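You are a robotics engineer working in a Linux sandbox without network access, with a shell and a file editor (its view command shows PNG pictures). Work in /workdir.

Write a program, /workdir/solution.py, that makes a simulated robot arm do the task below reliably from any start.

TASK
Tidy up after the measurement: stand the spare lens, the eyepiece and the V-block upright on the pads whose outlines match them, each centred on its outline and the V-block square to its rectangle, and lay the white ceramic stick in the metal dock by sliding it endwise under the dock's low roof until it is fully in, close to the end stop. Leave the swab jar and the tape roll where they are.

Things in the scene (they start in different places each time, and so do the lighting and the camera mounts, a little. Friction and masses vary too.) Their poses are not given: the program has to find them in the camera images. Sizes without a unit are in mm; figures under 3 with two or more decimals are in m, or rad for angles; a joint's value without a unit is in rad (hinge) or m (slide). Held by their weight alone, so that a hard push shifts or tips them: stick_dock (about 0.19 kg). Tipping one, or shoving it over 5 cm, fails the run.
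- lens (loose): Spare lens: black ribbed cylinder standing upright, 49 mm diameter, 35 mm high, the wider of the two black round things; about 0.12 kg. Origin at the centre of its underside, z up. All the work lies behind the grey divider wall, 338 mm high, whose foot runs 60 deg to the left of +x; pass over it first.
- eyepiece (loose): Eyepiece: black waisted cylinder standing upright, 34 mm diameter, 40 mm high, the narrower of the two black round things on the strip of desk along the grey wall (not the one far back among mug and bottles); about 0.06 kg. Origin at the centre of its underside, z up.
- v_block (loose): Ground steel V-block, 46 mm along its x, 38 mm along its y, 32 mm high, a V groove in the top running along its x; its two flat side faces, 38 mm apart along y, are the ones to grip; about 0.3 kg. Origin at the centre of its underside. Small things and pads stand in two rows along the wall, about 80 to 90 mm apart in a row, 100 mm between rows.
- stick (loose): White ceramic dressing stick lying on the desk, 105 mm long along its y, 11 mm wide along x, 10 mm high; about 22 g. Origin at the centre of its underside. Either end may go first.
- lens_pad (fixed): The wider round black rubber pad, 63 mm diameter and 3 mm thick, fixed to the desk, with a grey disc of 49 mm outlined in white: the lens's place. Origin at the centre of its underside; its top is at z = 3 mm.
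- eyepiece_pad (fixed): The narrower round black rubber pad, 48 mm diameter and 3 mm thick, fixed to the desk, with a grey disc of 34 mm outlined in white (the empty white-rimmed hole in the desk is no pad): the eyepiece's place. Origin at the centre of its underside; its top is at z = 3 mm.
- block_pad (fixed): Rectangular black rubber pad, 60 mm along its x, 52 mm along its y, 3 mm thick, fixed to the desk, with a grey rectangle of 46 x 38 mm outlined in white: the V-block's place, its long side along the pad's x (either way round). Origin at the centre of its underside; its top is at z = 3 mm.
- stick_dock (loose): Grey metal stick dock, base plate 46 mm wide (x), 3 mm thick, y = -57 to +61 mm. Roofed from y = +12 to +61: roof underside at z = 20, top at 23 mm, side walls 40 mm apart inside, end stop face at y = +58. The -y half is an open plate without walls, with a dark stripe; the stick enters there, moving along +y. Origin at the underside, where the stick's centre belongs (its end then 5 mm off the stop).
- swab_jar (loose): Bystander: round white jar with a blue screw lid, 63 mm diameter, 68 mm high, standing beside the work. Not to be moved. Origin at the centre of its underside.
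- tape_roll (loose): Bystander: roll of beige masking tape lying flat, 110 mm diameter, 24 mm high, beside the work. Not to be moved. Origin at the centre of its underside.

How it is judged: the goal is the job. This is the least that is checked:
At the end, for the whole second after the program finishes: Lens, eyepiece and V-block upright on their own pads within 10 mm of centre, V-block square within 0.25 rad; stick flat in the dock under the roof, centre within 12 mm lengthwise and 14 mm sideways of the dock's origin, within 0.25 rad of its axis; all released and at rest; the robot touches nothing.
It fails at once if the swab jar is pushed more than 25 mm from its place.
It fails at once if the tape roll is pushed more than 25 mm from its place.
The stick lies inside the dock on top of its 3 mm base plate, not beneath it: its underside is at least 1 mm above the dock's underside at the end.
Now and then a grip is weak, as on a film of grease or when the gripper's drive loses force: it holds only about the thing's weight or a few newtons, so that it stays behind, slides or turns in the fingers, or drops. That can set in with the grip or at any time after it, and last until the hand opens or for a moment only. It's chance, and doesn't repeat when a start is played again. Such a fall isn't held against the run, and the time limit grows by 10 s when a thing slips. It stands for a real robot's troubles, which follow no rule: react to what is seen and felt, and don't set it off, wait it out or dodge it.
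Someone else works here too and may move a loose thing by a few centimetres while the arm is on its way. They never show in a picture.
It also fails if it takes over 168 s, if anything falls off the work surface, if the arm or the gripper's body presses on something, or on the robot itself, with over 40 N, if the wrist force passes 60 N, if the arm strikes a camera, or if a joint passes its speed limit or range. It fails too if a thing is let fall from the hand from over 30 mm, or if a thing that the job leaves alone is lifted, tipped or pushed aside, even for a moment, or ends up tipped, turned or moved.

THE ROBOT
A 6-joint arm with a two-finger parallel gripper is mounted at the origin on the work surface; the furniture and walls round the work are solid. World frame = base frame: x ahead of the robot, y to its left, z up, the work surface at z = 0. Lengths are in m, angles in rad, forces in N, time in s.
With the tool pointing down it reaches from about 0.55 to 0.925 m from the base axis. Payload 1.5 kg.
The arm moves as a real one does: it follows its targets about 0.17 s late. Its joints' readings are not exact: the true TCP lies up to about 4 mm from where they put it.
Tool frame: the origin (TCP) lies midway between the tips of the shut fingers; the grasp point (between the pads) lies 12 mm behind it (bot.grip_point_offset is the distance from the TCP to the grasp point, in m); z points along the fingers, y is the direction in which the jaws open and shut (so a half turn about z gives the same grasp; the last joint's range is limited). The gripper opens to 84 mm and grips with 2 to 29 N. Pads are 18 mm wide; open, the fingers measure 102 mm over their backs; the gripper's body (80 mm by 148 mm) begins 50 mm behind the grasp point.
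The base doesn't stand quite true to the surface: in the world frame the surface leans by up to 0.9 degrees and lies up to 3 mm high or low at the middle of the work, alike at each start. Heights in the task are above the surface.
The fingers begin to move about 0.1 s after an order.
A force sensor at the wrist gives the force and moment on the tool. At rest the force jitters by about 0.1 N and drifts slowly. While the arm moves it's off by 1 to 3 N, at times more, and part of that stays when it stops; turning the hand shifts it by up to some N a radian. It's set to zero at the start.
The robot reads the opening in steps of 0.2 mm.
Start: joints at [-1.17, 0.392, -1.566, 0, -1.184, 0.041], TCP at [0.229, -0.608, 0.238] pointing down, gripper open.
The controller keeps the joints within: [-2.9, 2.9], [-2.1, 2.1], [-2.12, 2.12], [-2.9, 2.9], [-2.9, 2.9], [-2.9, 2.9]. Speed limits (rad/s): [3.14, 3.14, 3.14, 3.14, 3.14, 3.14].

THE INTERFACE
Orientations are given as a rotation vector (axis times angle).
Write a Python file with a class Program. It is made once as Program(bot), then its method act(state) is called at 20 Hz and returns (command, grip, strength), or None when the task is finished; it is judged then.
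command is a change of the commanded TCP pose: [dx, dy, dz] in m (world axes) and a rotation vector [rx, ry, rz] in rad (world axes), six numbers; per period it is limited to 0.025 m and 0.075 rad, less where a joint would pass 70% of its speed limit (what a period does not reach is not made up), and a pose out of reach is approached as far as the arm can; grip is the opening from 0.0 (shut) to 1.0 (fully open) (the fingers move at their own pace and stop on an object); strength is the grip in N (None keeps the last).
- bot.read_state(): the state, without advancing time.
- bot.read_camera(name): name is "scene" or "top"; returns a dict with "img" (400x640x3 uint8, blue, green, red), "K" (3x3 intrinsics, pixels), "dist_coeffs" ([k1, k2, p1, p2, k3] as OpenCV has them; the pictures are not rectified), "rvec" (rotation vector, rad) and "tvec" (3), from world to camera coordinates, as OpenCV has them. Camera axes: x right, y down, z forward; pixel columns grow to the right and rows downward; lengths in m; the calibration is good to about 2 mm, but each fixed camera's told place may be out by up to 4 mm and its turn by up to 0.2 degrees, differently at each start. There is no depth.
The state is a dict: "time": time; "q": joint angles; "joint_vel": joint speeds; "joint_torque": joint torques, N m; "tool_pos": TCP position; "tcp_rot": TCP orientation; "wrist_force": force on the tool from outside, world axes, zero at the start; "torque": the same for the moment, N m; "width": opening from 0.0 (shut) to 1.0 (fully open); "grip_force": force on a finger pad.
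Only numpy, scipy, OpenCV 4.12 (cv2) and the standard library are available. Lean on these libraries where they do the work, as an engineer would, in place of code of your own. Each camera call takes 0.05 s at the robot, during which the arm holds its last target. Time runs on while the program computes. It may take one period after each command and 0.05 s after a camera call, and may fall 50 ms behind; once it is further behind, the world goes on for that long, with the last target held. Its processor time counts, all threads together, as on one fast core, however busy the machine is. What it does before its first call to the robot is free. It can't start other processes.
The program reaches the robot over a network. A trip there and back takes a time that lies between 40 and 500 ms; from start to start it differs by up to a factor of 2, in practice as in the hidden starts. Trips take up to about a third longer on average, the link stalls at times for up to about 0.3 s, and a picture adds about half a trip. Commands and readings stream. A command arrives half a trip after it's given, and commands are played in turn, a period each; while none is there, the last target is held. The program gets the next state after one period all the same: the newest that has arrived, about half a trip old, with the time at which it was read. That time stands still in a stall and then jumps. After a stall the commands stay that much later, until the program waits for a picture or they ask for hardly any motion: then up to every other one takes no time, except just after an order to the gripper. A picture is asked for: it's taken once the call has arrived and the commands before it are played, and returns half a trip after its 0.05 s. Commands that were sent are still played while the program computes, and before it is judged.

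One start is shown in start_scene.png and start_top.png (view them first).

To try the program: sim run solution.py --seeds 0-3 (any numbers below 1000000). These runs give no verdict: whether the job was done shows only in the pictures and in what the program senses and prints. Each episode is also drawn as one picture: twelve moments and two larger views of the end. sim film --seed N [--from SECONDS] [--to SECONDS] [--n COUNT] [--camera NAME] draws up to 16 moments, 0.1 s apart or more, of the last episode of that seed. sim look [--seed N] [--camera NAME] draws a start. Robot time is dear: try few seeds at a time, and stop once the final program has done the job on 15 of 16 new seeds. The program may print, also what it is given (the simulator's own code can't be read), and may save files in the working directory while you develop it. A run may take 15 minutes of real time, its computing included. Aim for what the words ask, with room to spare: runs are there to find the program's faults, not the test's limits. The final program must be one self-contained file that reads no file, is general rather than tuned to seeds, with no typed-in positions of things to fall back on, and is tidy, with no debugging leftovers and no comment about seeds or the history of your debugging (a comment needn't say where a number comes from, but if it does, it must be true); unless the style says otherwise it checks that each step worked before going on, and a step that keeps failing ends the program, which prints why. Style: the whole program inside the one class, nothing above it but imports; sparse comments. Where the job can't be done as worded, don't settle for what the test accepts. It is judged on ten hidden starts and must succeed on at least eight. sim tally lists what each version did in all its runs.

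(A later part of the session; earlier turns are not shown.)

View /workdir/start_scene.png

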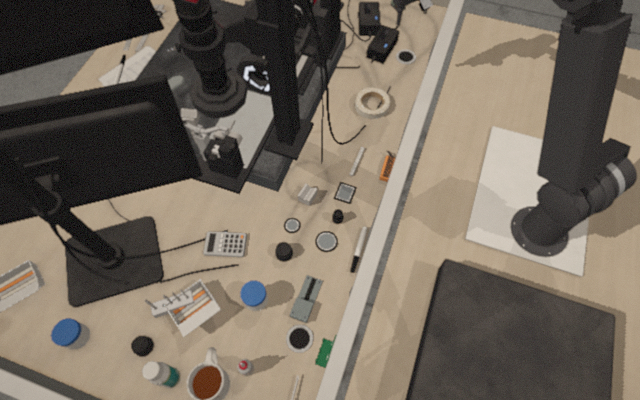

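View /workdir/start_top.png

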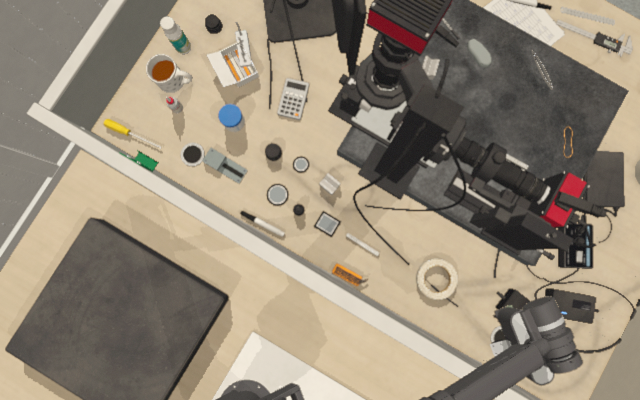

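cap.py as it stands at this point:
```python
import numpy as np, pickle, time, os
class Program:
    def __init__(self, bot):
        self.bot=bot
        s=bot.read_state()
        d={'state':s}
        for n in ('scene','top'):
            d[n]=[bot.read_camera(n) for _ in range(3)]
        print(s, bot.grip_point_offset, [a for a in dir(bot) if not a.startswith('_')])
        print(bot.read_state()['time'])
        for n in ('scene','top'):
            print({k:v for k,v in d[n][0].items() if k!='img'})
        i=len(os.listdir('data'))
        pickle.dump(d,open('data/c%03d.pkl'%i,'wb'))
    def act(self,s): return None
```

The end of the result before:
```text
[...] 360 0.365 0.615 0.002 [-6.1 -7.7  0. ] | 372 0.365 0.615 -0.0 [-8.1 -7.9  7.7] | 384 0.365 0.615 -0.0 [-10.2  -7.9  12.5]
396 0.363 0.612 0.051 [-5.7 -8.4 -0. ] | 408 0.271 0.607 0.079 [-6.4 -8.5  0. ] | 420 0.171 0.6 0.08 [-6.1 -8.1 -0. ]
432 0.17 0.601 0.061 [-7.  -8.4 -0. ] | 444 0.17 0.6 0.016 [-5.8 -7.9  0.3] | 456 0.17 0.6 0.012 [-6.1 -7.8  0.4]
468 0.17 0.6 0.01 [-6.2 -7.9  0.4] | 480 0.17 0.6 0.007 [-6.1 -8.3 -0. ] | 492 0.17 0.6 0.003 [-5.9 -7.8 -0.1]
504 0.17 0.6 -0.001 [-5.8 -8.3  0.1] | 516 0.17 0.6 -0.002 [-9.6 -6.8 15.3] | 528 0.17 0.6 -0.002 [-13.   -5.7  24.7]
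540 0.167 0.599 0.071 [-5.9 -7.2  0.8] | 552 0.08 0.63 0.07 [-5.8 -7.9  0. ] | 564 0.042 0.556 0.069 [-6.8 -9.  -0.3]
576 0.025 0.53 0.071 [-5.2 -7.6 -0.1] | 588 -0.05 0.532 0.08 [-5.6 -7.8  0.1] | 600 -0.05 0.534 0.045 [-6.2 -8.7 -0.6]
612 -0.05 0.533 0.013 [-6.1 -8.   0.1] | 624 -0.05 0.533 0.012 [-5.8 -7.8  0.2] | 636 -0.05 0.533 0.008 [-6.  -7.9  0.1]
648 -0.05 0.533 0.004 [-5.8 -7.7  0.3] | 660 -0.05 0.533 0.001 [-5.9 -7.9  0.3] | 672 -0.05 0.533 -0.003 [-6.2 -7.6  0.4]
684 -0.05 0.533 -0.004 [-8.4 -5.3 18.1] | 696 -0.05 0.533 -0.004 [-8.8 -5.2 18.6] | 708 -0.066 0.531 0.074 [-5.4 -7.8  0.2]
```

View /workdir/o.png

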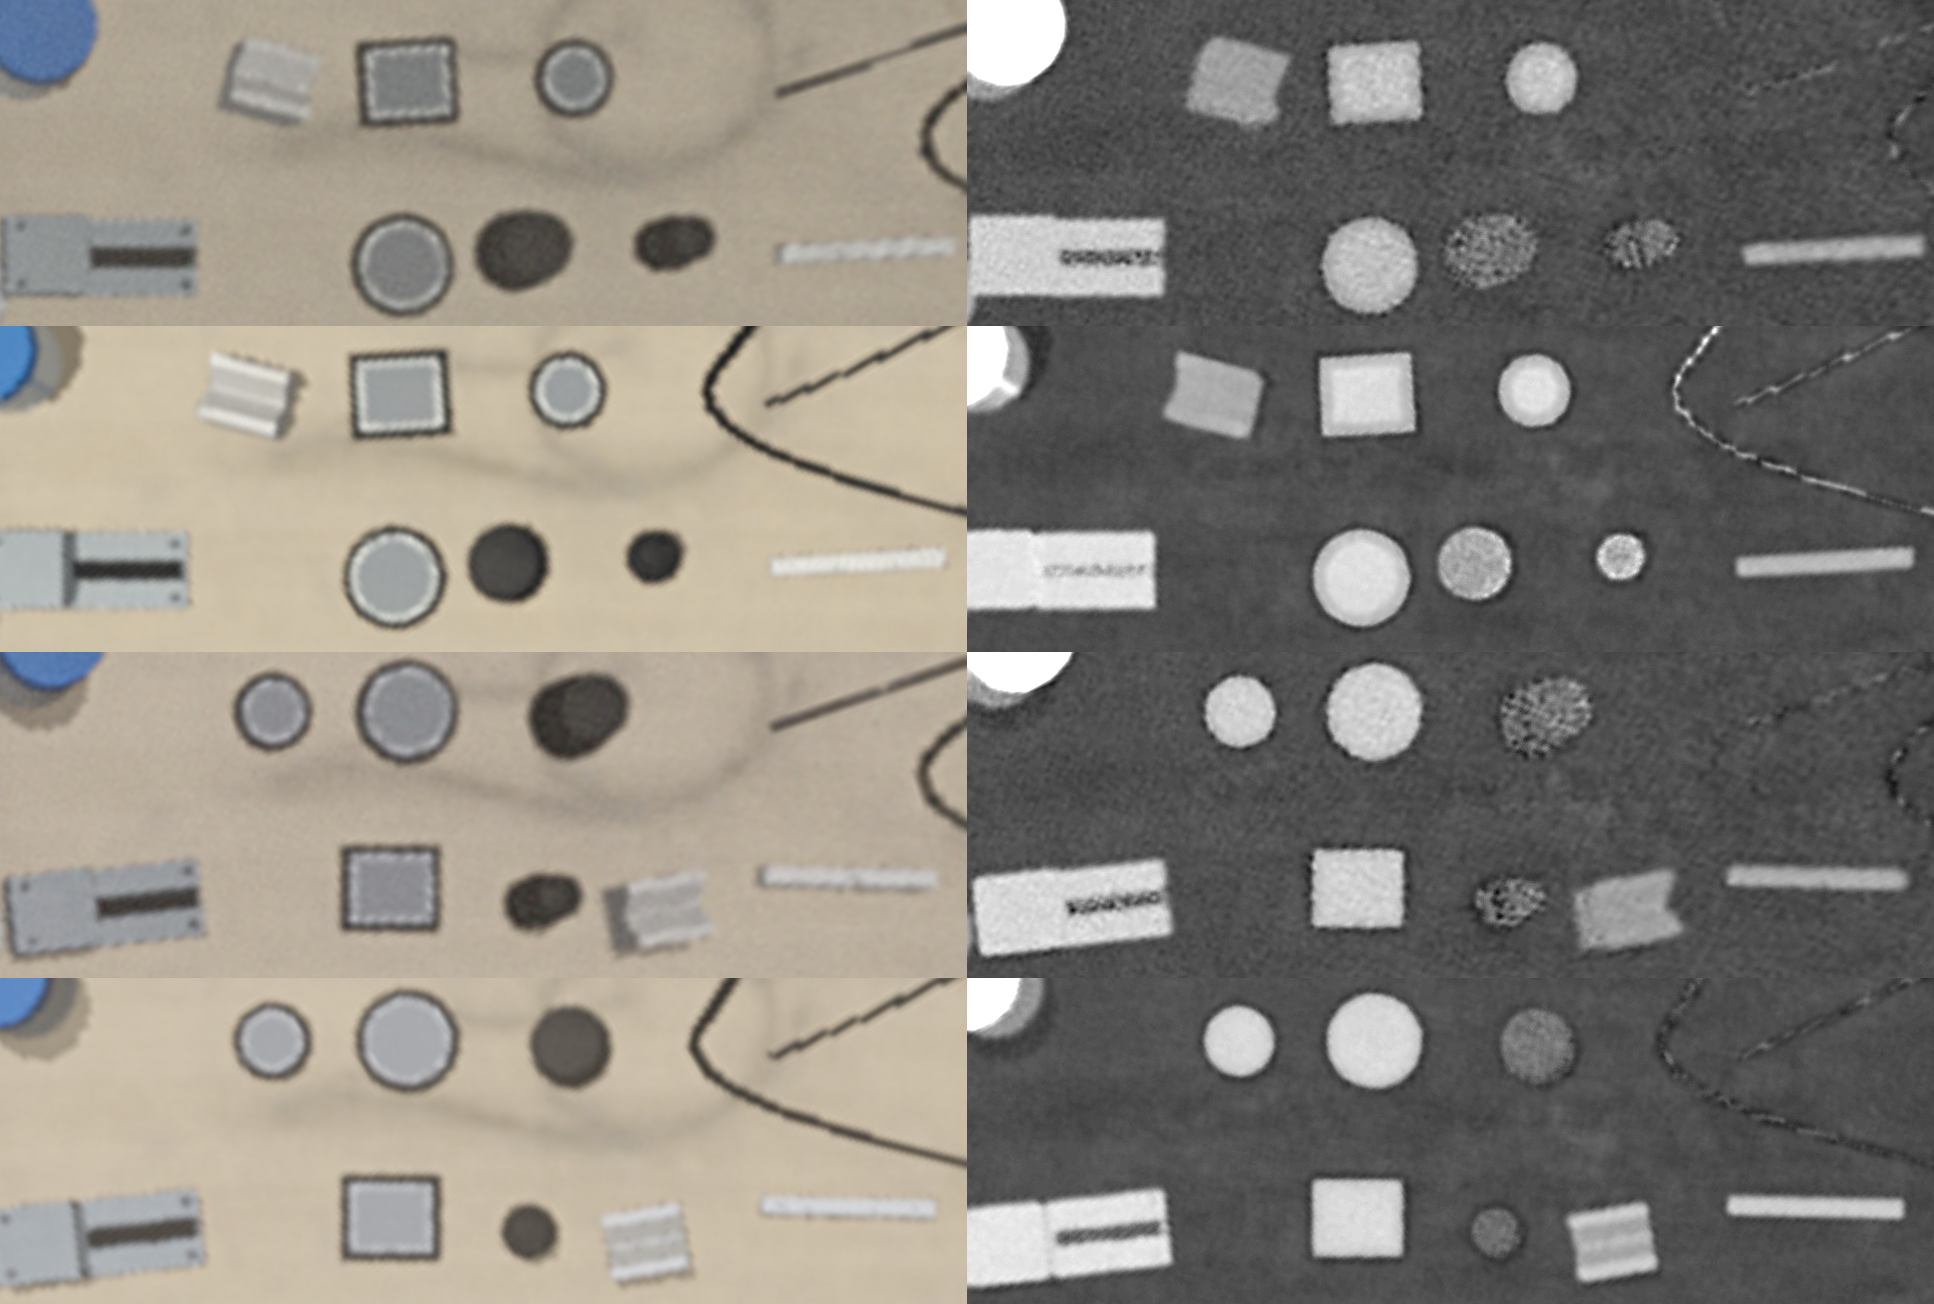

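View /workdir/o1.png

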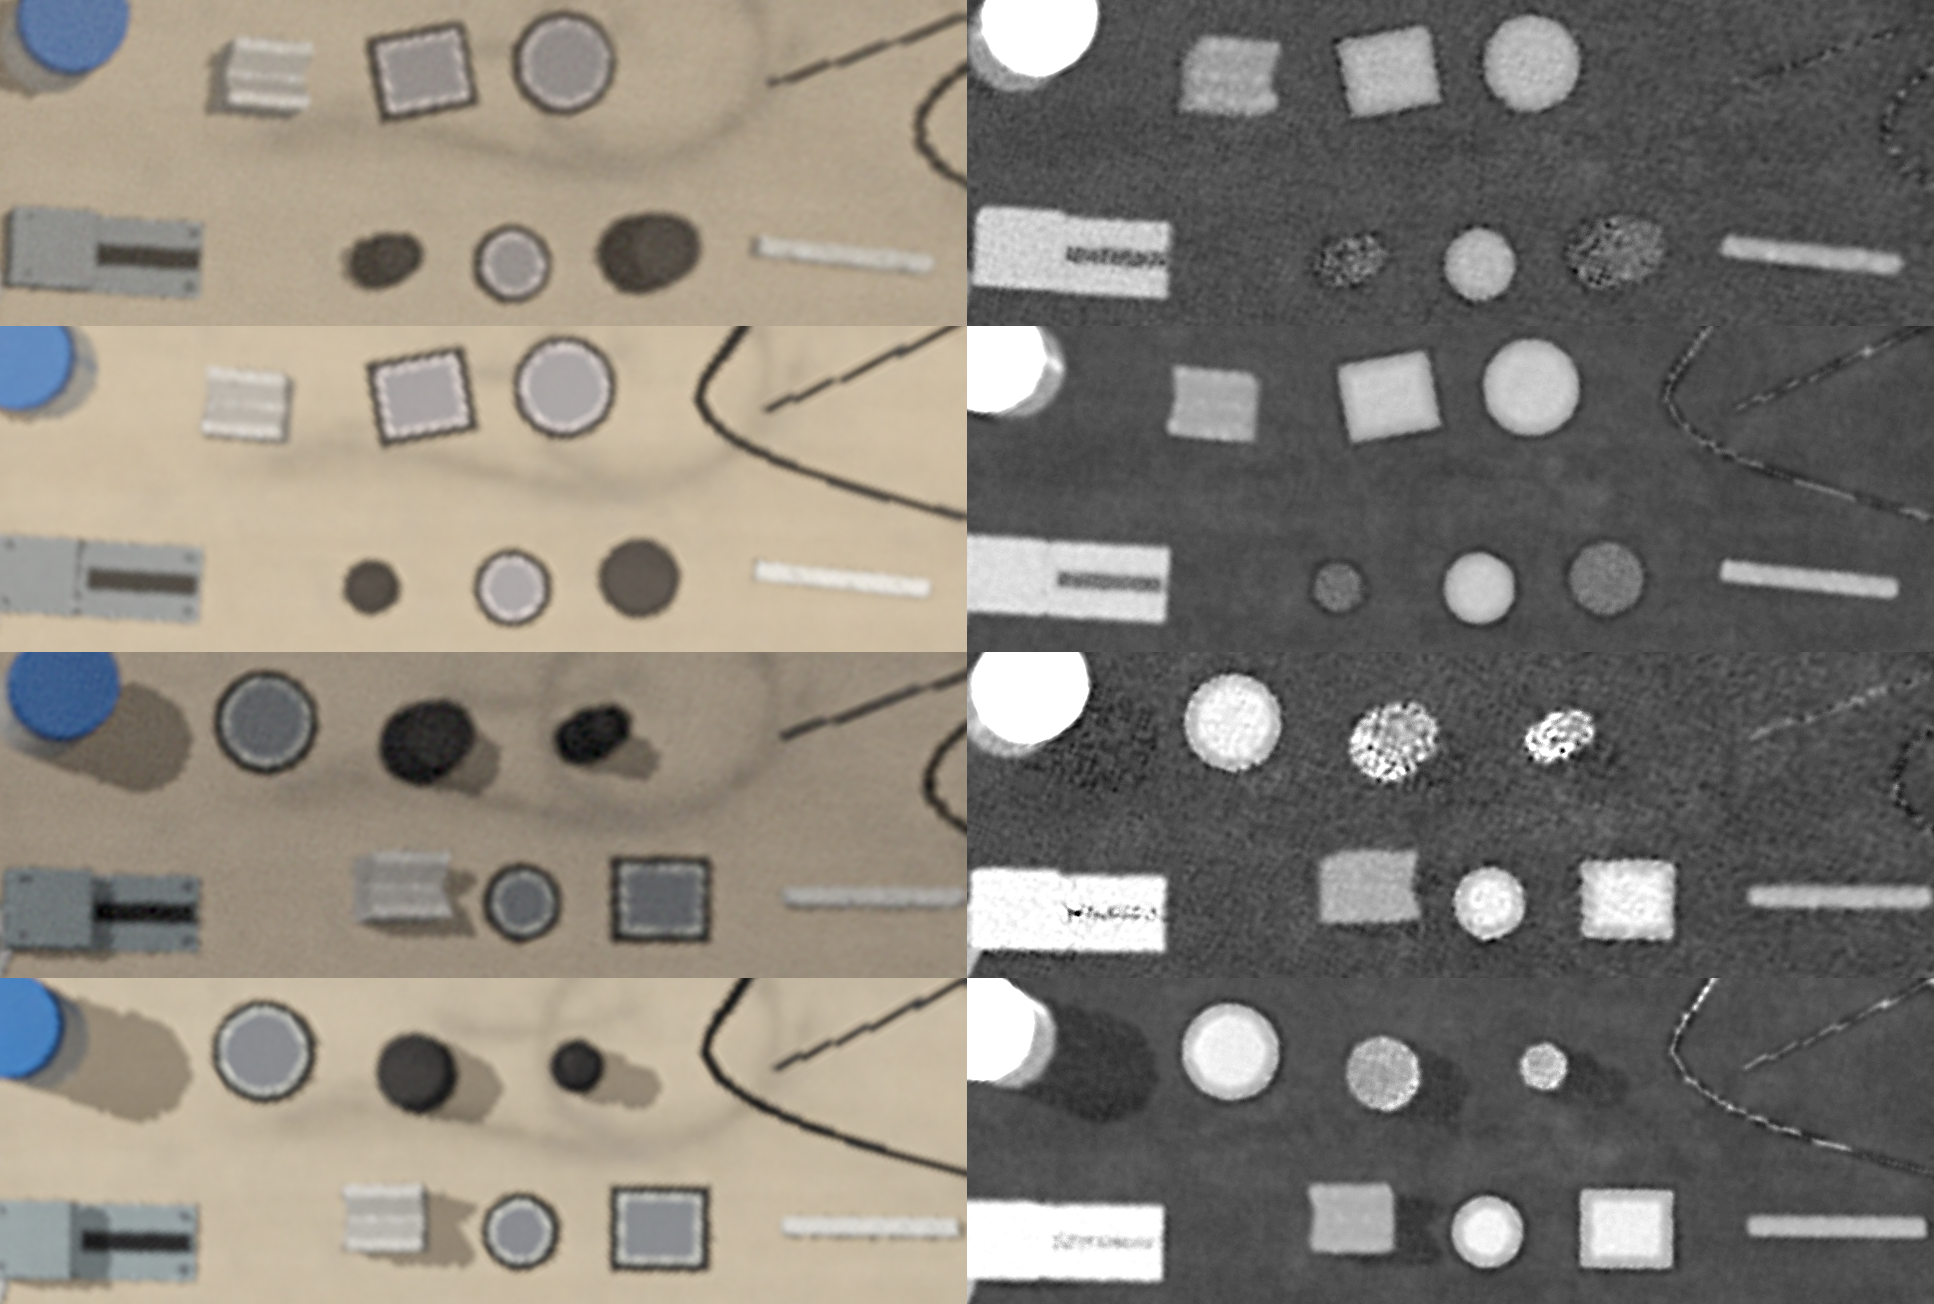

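```bash
cd /workdir; cat > solution.py <<'E'
from collections import Counter, deque

import cv2
import numpy as np
from scipy.optimize import least_squares
from scipy.spatial.transform import Rotation


class Program:
    """Stands three parts on their pads and slides the stick into its dock.

    Everything is in the wall frame: x across the divider, away from the robot, y along it.
    A pose is (x, y, yaw); each thing is modelled long along its y and is gripped across its x.
    """

    class Retry(Exception):
        """The step failed, but a fresh look may put it right."""

    class Abort(Exception):
        """The job cannot go on."""

    TO_WORLD = Rotation.from_euler("z", -30, degrees=True)
    DT = 0.05

    # The strip of desk that is searched, and the larger part that is pictured: x, y from and to.
    STRIP = np.array([[0.47, -0.14], [0.70, 0.47]])
    PICTURED = np.array([[0.39, -0.23], [0.78, 0.56]])
    CELL = 0.002
    MIN_FIT = 0.4

    PLACE = {"stick": "dock", "block": "block_pad", "lens": "lens_pad", "eyepiece": "eyepiece_pad"}
    LOOSE = ("dock", "lens", "eyepiece", "block", "stick")
    SIZE = {"stick": (0.011, 0.105, 0.010), "block": (0.038, 0.046, 0.032),
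            "lens": (0.049, 0.049, 0.035), "eyepiece": (0.034, 0.034, 0.040),
            "dock": (0.046, 0.122, 0.023), "block_pad": (0.052, 0.060, 0.003),
            "lens_pad": (0.063, 0.063, 0.003), "eyepiece_pad": (0.048, 0.048, 0.003)}
    SYMMETRY = {"stick": np.pi, "block": np.pi, "block_pad": np.pi, "dock": 2 * np.pi}
    PLATE = 0.003

    #MOTION_CONSTANTS

    def __init__(self, bot):
        cv2.setNumThreads(1)
        self.bot = bot
        self.faces = self.build_models()
        axes = [np.arange(a, b, self.CELL) for a, b in self.PICTURED.T]
        self.grid = np.stack(np.meshgrid(*axes, indexing="ij"), -1).astype(np.float32)
        self.camera_shift = {"scene": np.zeros((2, 2)), "top": np.zeros((2, 2))}
        self.poses = {}
        #MOTION_INIT

    # ---- geometry ----

    @staticmethod
    def wrap(angle, period=np.pi):
        return (angle + period / 2) % period - period / 2

    @staticmethod
    def turn(yaw):
        return np.array([[np.cos(yaw), -np.sin(yaw)], [np.sin(yaw), np.cos(yaw)]])

    def outer(self, pose, points):
        return np.asarray(points) @ self.turn(pose[2]).T + pose[:2]

    def inner(self, pose, points):
        return (np.asarray(points) - pose[:2]) @ self.turn(pose[2])

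    @staticmethod
    def box(x, y, z):
        return np.array([(a, b, c) for a in x for b in y for c in z], float)

    @staticmethod
    def rings(*radius_height):
        a = np.linspace(0, 2 * np.pi, 20, endpoint=False)
        return np.vstack([np.c_[r * np.cos(a), r * np.sin(a), np.full(20, z)] for r, z in radius_height])

    def build_models(self):
        """Convex parts in painting order: (corners, brightness against the desk, greyness)."""
        box, rings = self.box, self.rings
        black, white, grey = (0.15, 0.5), (1.15, 0.9), (0.72, 1.0)
        side, groove, flat = (0.68, 0.6), (0.98, 0.6), (1.15, 0.65)

        def round_pad(d):
            return [(rings((d / 2 + 7, 3), (d / 2 + 7, 0)), *black),
                    (rings((d / 2 + 3, 3)), *white), (rings((d / 2, 3)), *grey)]

        ends = (-23, 23)
        block = [(box((-19, 19), ends, (0, 19)), *side)]
        block += [(np.vstack([box((0, 19 * s), ends, [19]), box((13 * s, 19 * s), ends, [32])]), *side)
                  for s in (-1, 1)]
        block += [(np.vstack([box([0], ends, [19]), box([13 * s], ends, [32])]), *groove) for s in (-1, 1)]
        block += [(box((13 * s, 19 * s), ends, [32]), *flat) for s in (-1, 1)]
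        models = {
            "lens_pad": round_pad(49),
            "eyepiece_pad": round_pad(34),
            "block_pad": [(box((-26, 26), (-30, 30), (0, 3)), *black),
                          (box((-22, 22), (-26, 26), [3]), *white), (box((-19, 19), ends, [3]), *grey)],
            "lens": [(rings((24, 0), (24, 28), (21, 35)), *black)],
            "eyepiece": [(rings((16.5, 0), (16.5, 16)), *black), (rings((13, 16), (14, 40)), *black)],
            "block": block,
            "stick": [(box((-5.5, 5.5), (-52.5, 52.5), (0, 10)), 1.2, 0.75)],
            "dock": [(box((-23, 23), (-57, 61), (0, 3)), 0.82, 1.1), (box((-6, 6), (-55, 50), [3]), *black),
                     (box((-23, 23), (12, 61), (20, 23)), 0.82, 1.1),
                     (box((-23, 23), [61], (0, 23)), 0.6, 1.1)]}
        return {name: [(points / 1000, np.float32([light, light * tint])) for points, light, tint in parts]
                for name, parts in models.items()}

    def base_height(self, name, pose):
        if name in self.PLACE and self.PLACE[name] in self.poses:
            place = self.PLACE[name]
            if np.all(np.abs(self.inner(self.poses[place], pose[:2])) < np.array(self.SIZE[place][:2]) / 2):
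                return self.PLATE
        return 0.0

    # ---- vision: pictures are mapped onto the desk and compared with paintings of the models ----

    @staticmethod
    def onto_desk(eye, points):
        return eye[:2] + (points[:, :2] - eye[:2]) * eye[2] / (eye[2] - points[:, 2:])

    @staticmethod
    def coverage(grid, points, softness):
        hull = cv2.convexHull(np.float32(points * 1000))[:, 0] / 1000
        edges = np.roll(hull, -1, 0) - hull
        normals = edges[:, ::-1] * np.float32([1, -1]) / (np.linalg.norm(edges, axis=1, keepdims=True) + 1e-9)
        outside = (normals @ grid.reshape(-1, 2).T - (normals * hull).sum(1)[:, None]).max(0)
        return np.clip(0.5 - outside / softness, 0, 1).reshape(grid.shape[:2])

    @staticmethod
    def features(paint):
        """Log brightness and greyness: a shadow only offsets the first and leaves the second."""
        light = np.maximum(paint[..., 0], 0)
        return np.dstack([np.log(light + 0.15), 1.3 * paint[..., 1] / (light + 0.2)])

    @staticmethod
    def detail(difference, seen):
        """Drops slow changes, such as shading, and whatever the arm hides."""
        seen = seen[..., None]
        slow = cv2.GaussianBlur(difference * seen, (0, 0), 4) / (cv2.GaussianBlur(seen, (0, 0), 4)[..., None] + 1e-3)
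        return (difference - slow * np.float32([1, 0.5])) * seen

    def arm_outline(self, hand, held):
        """Convex point sets that enclose the arm, for a hand at (x, y, z, yaw)."""
        parts = [self.box((-0.055, 0.055), (-0.014, 0.014), (-0.003, 0.06)),
                 self.box((-0.08, 0.08), (-0.044, 0.044), (0.055, 0.16)),
                 self.box((-0.05, 0.05), (-0.075, 0.075), (0.11, 0.24))]
        if held:
            parts.append(self.box((-0.015, 0.015), (-0.075, 0.075), (-0.008, 0.012)))
        parts = [np.c_[self.outer(hand[[0, 1, 3]], p[:, :2]), p[:, 2] + hand[2]] for p in parts]
        reach = np.hypot(*hand[:2])
        wrist = self.box((-0.05, 0.05), (-0.055, 0.125), (0.235, 0.335))
        forearm = np.vstack([self.box((-0.04, 0.04), (-0.005, 0.09), (0.26, 0.33)),
                             self.box((-0.55 * reach - 0.06, -0.55 * reach + 0.06), (-0.02, 0.11), (0.58, 0.70))])
        radial = np.r_[hand[:2], np.arctan2(hand[1], hand[0])]
        return parts + [np.c_[self.outer(radial, p[:, :2]), p[:, 2] + hand[2]] for p in (wrist, forearm)]

    def make_view(self, camera, shot, arm):
        rotation = Rotation.from_rotvec(shot["rvec"]) * self.TO_WORLD
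        eye = -rotation.inv().apply(shot["tvec"])
        shift = self.camera_shift[camera]
        flat = self.grid.reshape(-1, 2)
        flat = flat + shift[1] + flat[:, 1:] * shift[0]
        rays = rotation.apply(np.c_[flat, np.zeros(len(flat))]) + shot["tvec"]
        pixels = cv2.projectPoints(rays, np.zeros(3), np.zeros(3), shot["K"], shot["dist_coeffs"])[0]
        image = cv2.remap(np.float32(shot["img"]), np.float32(pixels.reshape(self.grid.shape)), None, cv2.INTER_CUBIC)
        seen = np.ones(self.grid.shape[:2], np.float32)
        for part in arm:
            seen *= 1 - self.coverage(self.grid, self.onto_desk(eye, part), self.CELL)
        sample = (seen > 0.5) & np.all((self.grid > self.STRIP[0]) & (self.grid < self.STRIP[1]), -1)
        image /= np.median(image[sample], 0)
        light = image.mean(2)
        darkest = min(np.percentile(light[sample], 0.7), 0.4)
        paint = np.dstack([0.15 + 0.85 * (light - darkest) / (1 - darkest), (image[..., 0] - image[..., 2]) / 0.2])
        return {"eye": eye, "seen": seen, "features": self.features(np.float32(paint))}

    def layers(self, eye, grid, name, pose):
        base, layers = self.base_height(name, pose), []
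        for points, colour in self.faces[name]:
            placed = np.c_[self.outer(pose, points[:, :2]), points[:, 2] + base]
            cover = self.coverage(grid, self.onto_desk(eye, placed), self.CELL)
            layers.append((placed[:, 2].max(), cover[..., None], colour))
        return layers

    def render(self, grid, layers):
        paint = np.tile(np.float32([1, 0]), grid.shape[:2] + (1,))
        for _, cover, colour in sorted(layers, key=lambda layer: layer[0]):
            paint += cover * (colour - paint)
        return self.features(cv2.GaussianBlur(paint, (0, 0), 0.9))

    def window(self, low, high):
        low, high = [np.maximum(np.int32((p - self.PICTURED[0]) / self.CELL), 0) for p in (low, high)]
        return np.s_[low[0]:high[0] + 1, low[1]:high[1] + 1]

    def surroundings(self, view, window, name):
        grid = self.grid[window]
        near = [n for n, pose in self.poses.items() if n != name
                and np.all(pose[:2] > grid[0, 0] - 0.07) and np.all(pose[:2] < grid[-1, -1] + 0.07)]
        return [layer for n in near for layer in self.layers(view["eye"], grid, n, self.poses[n])]

    @staticmethod
    def footprint(layers):
        return np.max([cover[..., 0] for _, cover, _ in layers], 0)

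    def refine(self, views, name, start):
        """Returns the best pose near start and its fit (1 perfect, 0 absent), or None if hidden."""
        reach = np.abs(self.turn(start[2])) @ self.SIZE[name][:2] / 2 + 0.02
        patches = []
        for view in views:
            top = self.onto_desk(view["eye"], np.array([[*start[:2], self.SIZE[name][2]]]))[0]
            window = self.window(np.minimum(start[:2], top) - reach, np.maximum(start[:2], top) + reach)
            grid, seen = self.grid[window], view["seen"][window]
            shape = self.footprint(self.layers(view["eye"], grid, name, start))
            if (shape * seen).sum() > (0.45 if name == "dock" else 0.75) * shape.sum():
                patches.append((view["eye"], grid, seen, view["features"][window], self.surroundings(view, window, name)))
        if not patches:
            return None
        steps = np.diag([0.001, 0.001, 0.02])[:3 if name in self.SYMMETRY else 2]

        def residual(x):
            pose = start + (x - 10) @ steps
            return np.concatenate([
                self.detail(image - self.render(grid, others + self.layers(eye, grid, name, pose)), seen).ravel()
                for eye, grid, seen, image, others in patches])

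        best = least_squares(residual, np.full(len(steps), 10.0), diff_step=0.02, loss="soft_l1",
                             f_scale=0.2, xtol=0.004, ftol=1e-4, max_nfev=12)
        pose = start + (best.x - 10) @ steps
        left = explained = 1e-6
        for eye, grid, seen, image, others in patches:
            own = self.layers(eye, grid, name, pose)
            painted = self.render(grid, others + own)
            near = cv2.dilate(self.footprint(own), np.ones((5, 5)))[..., None]
            left += (near * self.detail(image - painted, seen) ** 2).sum()
            explained += (near * self.detail(painted - self.render(grid, others), seen) ** 2).sum()
        return pose, 1 - left / explained

    def candidates(self, view, name, low, high):
        """The likeliest poses with the centre between low and high, by template matching."""
        half = int((max(self.SIZE[name][:2]) / 2 + 0.024) / self.CELL)
        low, high = np.maximum(low, self.STRIP[0]), np.minimum(high, self.STRIP[1])
        window = self.window(low - half * self.CELL, high + half * self.CELL)
        grid, middle = self.grid[window], (low + high) / 2
        image = self.detail(view["features"][window] - self.render(grid, self.surroundings(view, window, name)),
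                            view["seen"][window])
        patch = np.float32(middle + self.CELL * np.mgrid[-half:half + 1, -half:half + 1].transpose(1, 2, 0))
        period = self.SYMMETRY.get(name, 0.1)
        yaws, costs = np.arange(0, period - 0.01, np.pi / 16), []
        for yaw in yaws:
            own = self.layers(view["eye"], patch, name, np.r_[middle, yaw])
            near = cv2.dilate(self.footprint(own), np.ones((5, 5)))
            template = self.detail(self.render(patch, own) - self.render(patch, []), np.ones_like(near))
            cost = cv2.matchTemplate((image ** 2).sum(2), near, cv2.TM_CCORR)
            cost -= 2 * cv2.matchTemplate(image, template * near[..., None], cv2.TM_CCORR)
            costs.append(cost / (near[..., None] * template ** 2).sum())
        costs, found = np.array(costs), []
        for _ in range(2):
            k, i, j = np.unravel_index(costs.argmin(), costs.shape)
            found.append(np.r_[grid[i + half, j + half], self.wrap(yaws[k], period)])
            apart = np.abs(self.wrap(yaws - yaws[k], period)) > 0.7
            costs[~apart, max(i - 8, 0):i + 9, max(j - 8, 0):j + 9] = np.inf
        return found

    def search(self, views, name, low, high, known=()):
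        fits = list(known)
        for view in views:
            fits += [self.refine(views, name, start) for start in self.candidates(view, name, low, high)]
        return max((fit for fit in fits if fit), key=lambda fit: fit[1], default=(None, -1))
E
cat > t1.py <<'E'
import sys,time,pickle,numpy as np,cv2
from solution import Program
np.set_printoptions(precision=1,suppress=True,linewidth=200)
names=['dock','lens_pad','block_pad','eyepiece_pad','lens','eyepiece','block','stick']
ALL={}
for i in range(12):
    d=pickle.load(open('data/c%03d.pkl'%i,'rb')); P=Program(None); r={}; t=time.process_time()
    for cam in('scene','top'):
        P.poses={}; v=P.make_view(cam,d[cam][0],P.arm_outline(np.array([.502,-.412,.238,.88]),False)); r[cam]={}
        for n in names:
            p,f=P.search([v],n,*P.STRIP); P.poses[n]=p; r[cam][n]=(p,f)
    print(i,'t %.2f'%(time.process_time()-t))
    D=np.array([r['top'][n][0]-r['scene'][n][0] for n in names]);D[:,:2]-=np.median(D[:,:2],0)
    print('  '+' | '.join('%s %.2f %.2f %s'%(n[:3],r['scene'][n][1],r['top'][n][1],D[k]*[1e3,1e3,57]) for k,n in enumerate(names)))
    ALL[i]=r
pickle.dump(ALL,open('all.pkl','wb'))
E
OPENBLAS_NUM_THREADS=1 python3 t1.py
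```

```text
0 t 2.44
  doc 0.89 0.86 [-0.2  1.7  0. ] | len 0.82 0.84 [-0.1 -0.   0. ] | blo 0.79 0.81 [ 0.3 -1.4  0. ] | eye 0.76 0.76 [-0.2 -1.2  0. ] | len 0.03 0.08 [ 61.3 114.7   0. ] | eye 0.15 0.05 [ 75.9 168.7   0. ] | blo 0.85 0.78 [ 0.   0.  -1.4] | sti 0.88 0.88 [-0.  -0.5  0.2]
1 t 2.28
  doc 0.94 0.87 [-0.2  1.2  0.1] | len 0.88 0.90 [-0.   0.1  0. ] | blo 0.85 0.90 [ 0.  -0.1  0.1] | eye 0.88 0.89 [ 0.1 -0.7  0. ] | len 0.53 0.20 [-0.  -2.8  0. ] | eye 0.41 -0.24 [-13.4 155.6   0. ] | blo 0.95 0.86 [0.  0.5 0.3] | sti 0.92 0.96 [ 0.2 -0.5  0.2]
2 t 2.25
  doc 0.89 0.90 [ 0.1 -1.5 -0.1] | len 0.88 0.91 [0.4 0.4 0. ] | blo 0.83 0.86 [ 0.   1.3 -0.1] | eye 0.84 0.87 [0.3 2.2 0. ] | len 0.01 0.25 [-42.  -43.7   0. ] | eye 0.20 0.21 [  -4.2 -142.3    0. ] | blo 0.87 0.74 [-0.  -0.4 -0.2] | sti 0.92 0.91 [-0.1  4.3  0.3]
3 t 2.22
  doc 0.88 0.91 [ 0.  -1.7  0.1] | len 0.87 0.92 [-0.  -0.9  0. ] | blo 0.85 0.90 [-0.2  0.1  0. ] | eye 0.88 0.91 [ 0.  -0.1  0. ] | len 0.05 0.32 [57.6 -3.   0. ] | eye 0.16 0.06 [10.  30.5  0. ] | blo 0.88 0.91 [-0.2  1.1  0.6] | sti 0.93 0.96 [-0.4  1.7  0.1]
4 t 2.22
  doc 0.84 0.94 [-0.   5.5 -0.6] | len 0.63 0.61 [0.3 5.6 0. ] | blo 0.62 0.55 [-98.6 -63.1  -1.8] | eye 0.62 0.56 [0.  4.8 0. ] | len 0.03 0.25 [ -57.1 -101.1    0. ] | eye 0.18 0.23 [-135.7 -264.9    0. ] | blo 0.06 0.57 [ 63.1  -4.8 -30.8] | sti 0.56 0.63 [ 1.3  5.9 -0.3]
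5 t 2.17
  doc 0.90 0.92 [-1.1 -0.  -0.3] | len 0.83 0.79 [-0.6 -0.7  0. ] | blo 0.74 0.71 [-0.1  0.  -0.8] | eye 0.77 0.73 [-0.9  0.1  0. ] | len 0.44 0.28 [ 0.5 -2.1  0. ] | eye 0.39 0.24 [ 0.1 -0.3  0. ] | blo 0.81 0.71 [0.4 0.2 0.4] | sti 0.87 0.78 [ 1.2  1.1 -0.6]
6 t 2.30
  doc 0.93 0.90 [-0.3  1.1 -0. ] | len 0.88 0.87 [ 0.  -0.1  0. ] | blo 0.83 0.82 [-0.   0.3 -0. ] | eye 0.84 0.83 [-0.2  0.4  0. ] | len 0.39 0.70 [-0.6 -2.8  0. ] | eye 0.45 0.80 [ 0.1 -0.3  0. ] | blo 0.91 0.77 [ 0.1 -0.9 -0.3] | sti 0.88 0.88 [ 0.2  0.1 -0.1]
7 t 2.24
  doc 0.91 0.89 [-0.9  2.   0.4] | len 0.84 0.83 [-0.3  1.4  0. ] | blo 0.80 0.76 [ 0.4 -0.6  0.2] | eye 0.78 0.76 [0.  0.1 0. ] | len 0.37 0.26 [-0.5 -1.9  0. ] | eye 0.22 0.27 [ 0.4 -0.3  0. ] | blo 0.78 0.81 [-0.   1.   0.1] | sti 0.86 0.85 [ 0.6 -0.1  0.4]
8 t 2.32
  doc 0.90 0.92 [0.4 0.9 0.1] | len 0.78 0.44 [ 0.3 -0.9  0. ] | blo 0.69 0.32 [ -8.8 -74.1  -1.7] | eye 0.74 0.46 [  -0.3 -170.6    0. ] | len 0.10 0.05 [-159.6  182.3    0. ] | eye 0.04 0.24 [  8.6 -24.9   0. ] | blo 0.76 0.09 [114.  216.8   6.5] | sti 0.81 0.16 [ -6.7 456.7   3.7]
9 t 2.21
  doc 0.89 0.86 [0.1 1.9 0.2] | len 0.88 0.85 [ 0.2 -0.1  0. ] | blo 0.85 0.82 [ 0.3  0.7 -0.4] | eye 0.83 0.78 [-0.2 -0.1  0. ] | len 0.03 0.22 [-142.9   60.5    0. ] | eye 0.25 0.15 [-53.5 -69.8   0. ] | blo 0.85 0.57 [ 0.2 -0.7 -0.6] | sti 0.88 0.86 [-0.1  0.1 -0.1]
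10 t 2.28
  doc 0.93 0.94 [-0.3  1.1  0.1] | len 0.85 0.90 [ 0.  -0.3  0. ] | blo 0.83 0.88 [-0.2  0.2 -0.4] | eye 0.81 0.84 [ 0.3 -0.2  0. ] | len 0.38 0.79 [-0.2 -2.2  0. ] | eye 0.54 0.73 [0.  0.4 0. ] | blo 0.87 0.93 [-0.   0.8 -0.8] | sti 0.88 0.94 [ 0.3 -0.4 -0.1]
11 t 2.36
  doc 0.79 0.80 [-0.2  0.9  0.2] | len 0.83 0.85 [-0.2  0.1  0. ] | blo 0.79 0.84 [-0.4 -0.3 -0.3] | eye 0.79 0.80 [ 0.2 -0.1  0. ] | len 0.02 0.29 [50.7 89.4  0. ] | eye 0.19 0.29 [50.3 37.   0. ] | blo 0.81 0.85 [ 0.2 -0.2 -0.4] | sti 0.91 0.92 [-0.3 -1.2 -0.1]
```

```bash
cd /workdir; cat > t2.py <<'E'
import sys,time,pickle,numpy as np,cv2
from solution import Program
ALL=pickle.load(open('all.pkl','rb'))
def show(f): 
    return np.hstack([np.clip((f[40:160,50:360,0]+1.4)*130,0,255),np.clip((f[40:160,50:360,1]+.3)*120,0,255)]).astype(np.uint8)
rows=[]
for i,cam in ((7,'scene'),(7,'top'),(8,'top')):
    d=pickle.load(open('data/c%03d.pkl'%i,'rb')); P=Program(None)
    v=P.make_view(cam,d[cam][0],[]); P.poses={n:p[0] for n,p in ALL[i][cam].items()}
    rows+=[show(v['features'])]+([show(P.render(P.grid,P.surroundings(v,np.s_[:,:],None)))] if i==7 else [])
cv2.imwrite('o.png',cv2.resize(np.vstack(rows),None,fx=3,fy=3,interpolation=cv2.INTER_CUBIC))
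for i in range(12):
  d=pickle.load(open('data/c%03d.pkl'%i,'rb'))
  for cam in('scene','top'):
    v=P.make_view(cam,d[cam][0],[]); f=cv2.GaussianBlur(v['features'],(0,0),1)[40:155,45:350]
    print(i,cam,np.percentile(f[...,0],[.2,.7,1.5,3]).round(2),np.percentile(f[...,1],[90,93,95,97]).round(2), d[cam][0]['img'].max())
E
python3 t2.py
```

View /workdir/o.png

```text
0 scene [-1.36 -1.13 -0.88 -0.51] [0.74 0.99 1.13 1.28] 236
0 top [-1.25 -1.1  -0.93 -0.78] [0.86 1.14 1.26 1.41] 255
1 scene [-1.25 -1.11 -0.97 -0.64] [0.7  0.94 1.02 1.07] 245
1 top [-1.19 -1.08 -0.87 -0.61] [0.77 1.03 1.15 1.2 ] 255
2 scene [-1.29 -1.13 -0.93 -0.51] [0.8  0.92 1.2  1.28] 227
2 top [-1.32 -1.06 -0.86 -0.6 ] [0.79 0.97 1.01 1.31] 245
3 scene [-1.4  -1.14 -0.89 -0.56] [0.79 1.03 1.07 1.13] 236
3 top [-1.18 -1.06 -0.86 -0.59] [0.77 0.98 1.03 1.11] 255
4 scene [-1.41 -1.12 -0.83 -0.58] [0.89 1.07 1.15 1.28] 215
4 top [-1.22 -1.07 -0.89 -0.65] [0.94 1.07 1.2  1.24] 243
5 scene [-1.24 -1.12 -0.93 -0.62] [0.8  1.03 1.09 1.16] 202
5 top [-1.2  -1.06 -0.97 -0.73] [0.95 1.12 1.17 1.22] 241
6 scene [-1.28 -1.14 -0.96 -0.58] [0.66 1.01 1.06 1.11] 211
6 top [-1.17 -1.04 -0.92 -0.68] [0.77 1.06 1.12 1.2 ] 221
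7 scene [-1.32 -1.12 -0.91 -0.59] [0.78 1.   1.04 1.09] 213
7 top [-1.21 -1.06 -0.86 -0.63] [0.87 1.17 1.19 1.25] 230
8 scene [-1.29 -1.15 -0.97 -0.59] [0.81 1.   1.03 1.12] 214
8 top [-1.2  -1.06 -0.86 -0.64] [1.01 1.14 1.17 1.4 ] 244
9 scene [-1.4  -1.14 -0.89 -0.53] [0.79 0.87 1.18 1.25] 224
9 top [-1.28 -1.07 -0.86 -0.6 ] [0.84 0.95 1.04 1.29] 240
10 scene [-1.2  -1.11 -0.95 -0.63] [0.69 0.85 1.01 1.08] 239
10 top [-1.25 -1.08 -0.94 -0.71] [0.77 0.99 1.08 1.19] 255
11 scene [-1.29 -1.14 -0.95 -0.57] [0.9  1.27 1.37 1.45] 213
11 top [-1.29 -1.09 -0.92 -0.72] [0.84 1.22 1.31 1.42] 251
```

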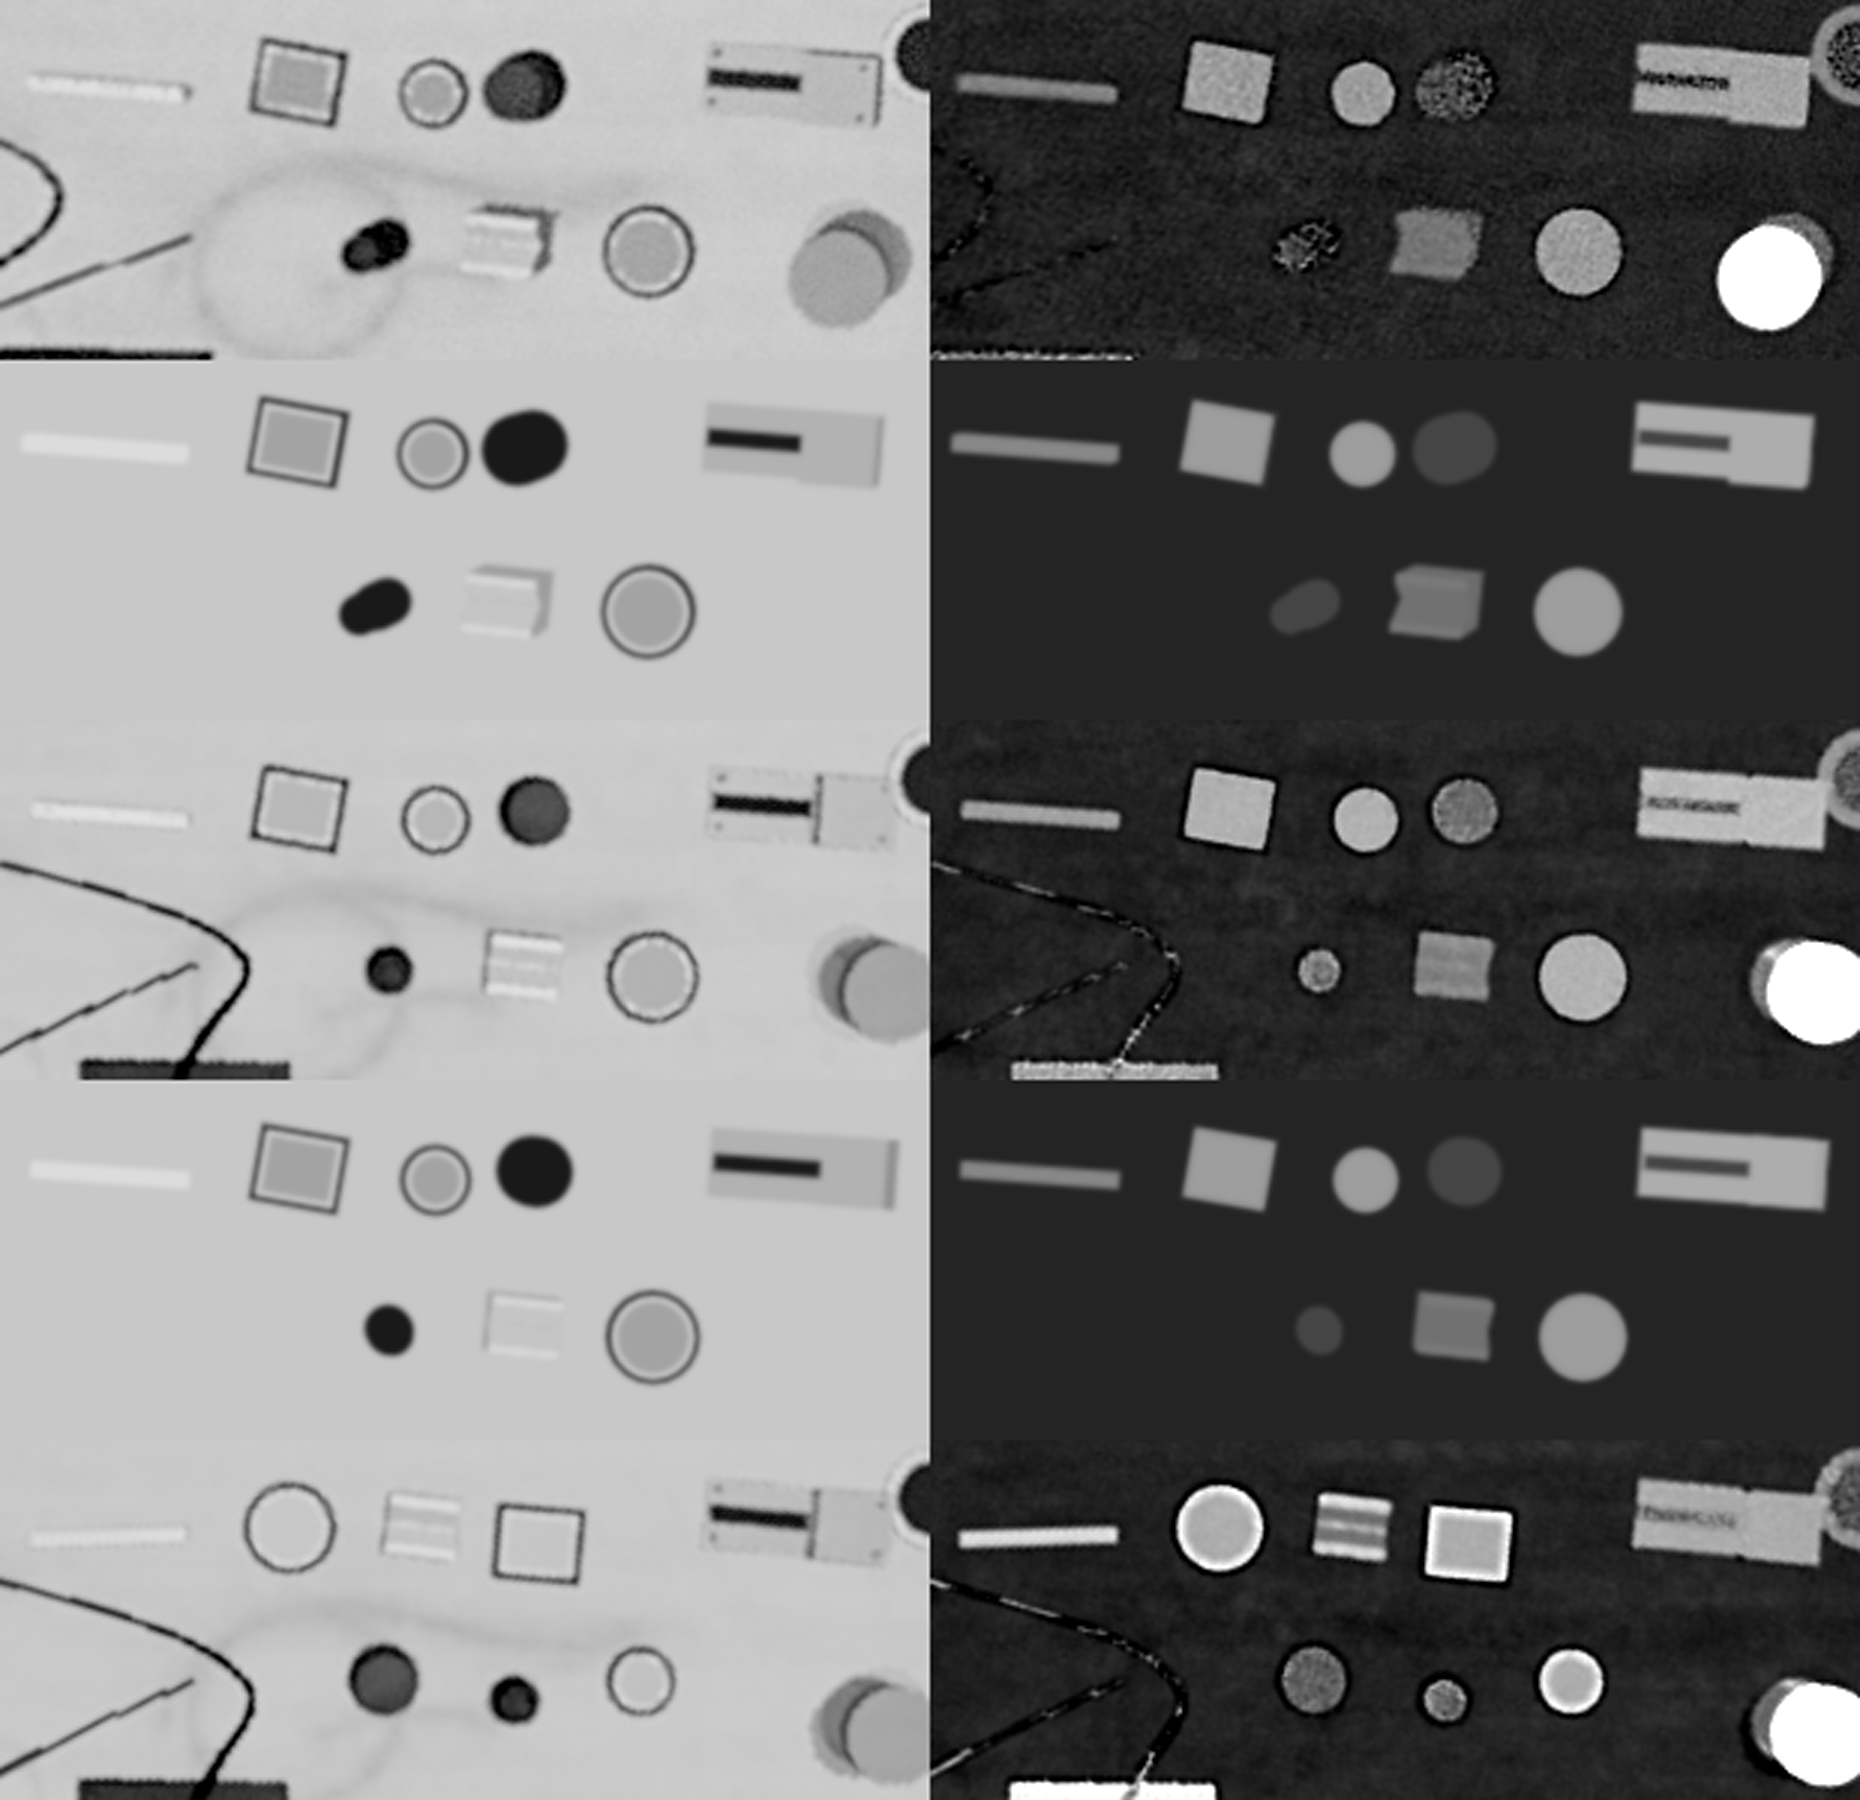

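```bash
cd /workdir; python3 - <<'E'
s=open('solution.py').read()
a=s.index('        light = np.maximum(paint[..., 0], 0)'); b=s.index('    @staticmethod\n    def detail')
s=s[:a]+'''        light = np.maximum(paint[..., 0], 0.3)
        grey = np.tanh(1.4 * paint[..., 1] / light) * np.minimum((light - 0.3) / 0.15, 1)
        return np.dstack([np.log(light), grey])

'''+s[b:]
s=s.replace('self.features(np.float32(paint))}','self.features(cv2.GaussianBlur(np.float32(paint), (0, 0), 0.7))}')
s=s.replace('(0, 0), 0.9))','(0, 0), 1.1))')
s=s.replace('rings((24, 0), (24, 28), (21, 35))','rings((23, 0), (23, 26), (19, 35))').replace('[(rings((16.5, 0), (16.5, 16)), *black), (rings((13, 16), (14, 40)), *black)]','[(rings((15, 0), (16.5, 16)), *black), (rings((13, 16), (12, 38)), *black)]')
open('solution.py','w').write(s)
E
OPENBLAS_NUM_THREADS=1 python3 t1.py
```

```text
0 t 2.32
  doc 0.92 0.91 [-0.1  2.5 -0.2] | len 0.81 0.85 [0.1 0.8 0. ] | blo 0.77 0.81 [ 0.3 -0.6 -0.4] | eye 0.74 0.77 [-0.1 -0.4  0. ] | len 0.73 0.76 [-0.4 -2.4  0. ] | eye 0.65 0.73 [-0.4 -0.7  0. ] | blo 0.88 0.89 [ 0.2  1.  -1.3] | sti 0.89 0.94 [0.1 0.4 0.1]
1 t 2.36
  doc 0.94 0.87 [-0.3  1.5 -0.2] | len 0.88 0.91 [-0.   0.4  0. ] | blo 0.83 0.89 [0.  0.4 0. ] | eye 0.87 0.89 [ 0.1 -0.4  0. ] | len 0.84 0.82 [-0.1 -2.7  0. ] | eye 0.82 0.82 [-0.  -0.6  0. ] | blo 0.97 0.89 [0.  0.9 0.4] | sti 0.92 0.97 [ 0.2 -0.5  0.1]
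2 t 2.35
  doc 0.92 0.91 [-0.  -1.9  0. ] | len 0.87 0.90 [ 0.3 -0.4  0. ] | blo 0.81 0.82 [ 0.   0.4 -0.1] | eye 0.84 0.85 [0.1 1.4 0. ] | len 0.80 0.73 [ 0.5 -0.8  0. ] | eye 0.74 0.75 [-0.1  1.   0. ] | blo 0.91 0.80 [-0.1 -1.1 -0.3] | sti 0.93 0.94 [-0.1  4.   0.2]
3 t 2.23
  doc 0.88 0.94 [ 0.2 -1.4  0.1] | len 0.87 0.91 [ 0.1 -0.7  0. ] | blo 0.83 0.88 [-0.1  0.4 -0. ] | eye 0.88 0.90 [0.2 0.  0. ] | len 0.83 0.88 [-0.9 -2.1  0. ] | eye 0.78 0.81 [-0. -0.  0.] | blo 0.93 0.95 [0.  1.4 0.8] | sti 0.94 0.97 [-0.2  2.1  0.1]
4 t 2.31
  doc 0.76 0.96 [-0.3 -0.1 -0.6] | len 0.78 0.78 [0.  0.1 0. ] | blo 0.76 0.73 [ 0.3  0.5 -0.5] | eye 0.79 0.77 [-0.  -0.7  0. ] | len 0.67 0.69 [-0.6 -2.9  0. ] | eye 0.60 0.68 [-0.3 -0.1  0. ] | blo 0.73 0.85 [ 0.5  1.  -0.1] | sti 0.87 0.90 [ 0.8  3.3 -0.1]
5 t 2.36
  doc 0.86 0.92 [-0.7  0.2 -0.4] | len 0.83 0.84 [-0.3 -0.6  0. ] | blo 0.75 0.75 [ 0.2 -0.1 -0.8] | eye 0.76 0.79 [-0.5  0.3  0. ] | len 0.78 0.72 [ 0.8 -3.1  0. ] | eye 0.74 0.80 [-0.2 -1.1  0. ] | blo 0.84 0.86 [0.8 0.1 0.1] | sti 0.92 0.93 [ 1.5  0.9 -0.5]
6 t 2.33
  doc 0.93 0.88 [-0.2  1.2 -0. ] | len 0.86 0.84 [0.  0.5 0. ] | blo 0.82 0.79 [0.3 0.6 0. ] | eye 0.83 0.82 [-0.   0.7  0. ] | len 0.75 0.84 [-0.6 -2.7  0. ] | eye 0.73 0.80 [-0.1 -0.5  0. ] | blo 0.92 0.89 [ 0.2 -0.6 -0.5] | sti 0.88 0.93 [ 0.3 -1.3 -0.1]
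7 t 2.31
  doc 0.91 0.92 [-0.9  0.7  0.4] | len 0.85 0.88 [-0.2  1.5  0. ] | blo 0.77 0.79 [ 0.4 -0.6  0.4] | eye 0.77 0.81 [0.1 0.1 0. ] | len 0.77 0.81 [-0.2 -2.8  0. ] | eye 0.69 0.87 [-0.  -1.1  0. ] | blo 0.79 0.90 [0.  1.  0.3] | sti 0.85 0.93 [ 0.7 -0.1  0.2]
8 t 2.36
  doc 0.90 0.89 [ 0.1  1.1 -0. ] | len 0.78 0.80 [ 0.  -0.9  0. ] | blo 0.73 0.77 [0.1 0.3 0.4] | eye 0.77 0.81 [-0.   0.8  0. ] | len 0.67 0.64 [-1.1 -2.3  0. ] | eye 0.61 0.63 [-0.3 -0.6  0. ] | blo 0.80 0.77 [ 0.   0.5 -0.2] | sti 0.87 0.86 [-0.2 -0.3 -0.2]
9 t 2.40
  doc 0.91 0.90 [0.  1.9 0.1] | len 0.88 0.87 [0.1 0.3 0. ] | blo 0.85 0.84 [ 0.1  1.1 -0.3] | eye 0.81 0.80 [-0.   0.3  0. ] | len 0.72 0.74 [-0.3 -2.6  0. ] | eye 0.72 0.68 [-0.4 -1.1  0. ] | blo 0.86 0.79 [ 0.2 -0.3 -0.6] | sti 0.88 0.93 [-0.3 -0.5 -0.1]
10 t 2.34
  doc 0.94 0.92 [-0.2  1.4  0.1] | len 0.85 0.89 [-0.  -0.1  0. ] | blo 0.83 0.85 [-0.2  0.3 -0.4] | eye 0.79 0.82 [0.1 0.  0. ] | len 0.76 0.83 [-0.1 -2.1  0. ] | eye 0.65 0.85 [ 0.  -0.1  0. ] | blo 0.90 0.96 [ 0.   1.1 -0.6] | sti 0.88 0.96 [ 0.3 -0.  -0.2]
11 t 2.28
  doc 0.89 0.86 [0.1 0.7 0.1] | len 0.88 0.87 [0.  0.4 0. ] | blo 0.83 0.86 [-0.1 -0.2 -0.5] | eye 0.82 0.81 [0.3 0.1 0. ] | len 0.76 0.78 [-0.8 -2.8  0. ] | eye 0.78 0.81 [-0.1 -0.1  0. ] | blo 0.86 0.88 [ 0.4  0.2 -0.5] | sti 0.92 0.93 [-0.  -1.1 -0.1]
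```

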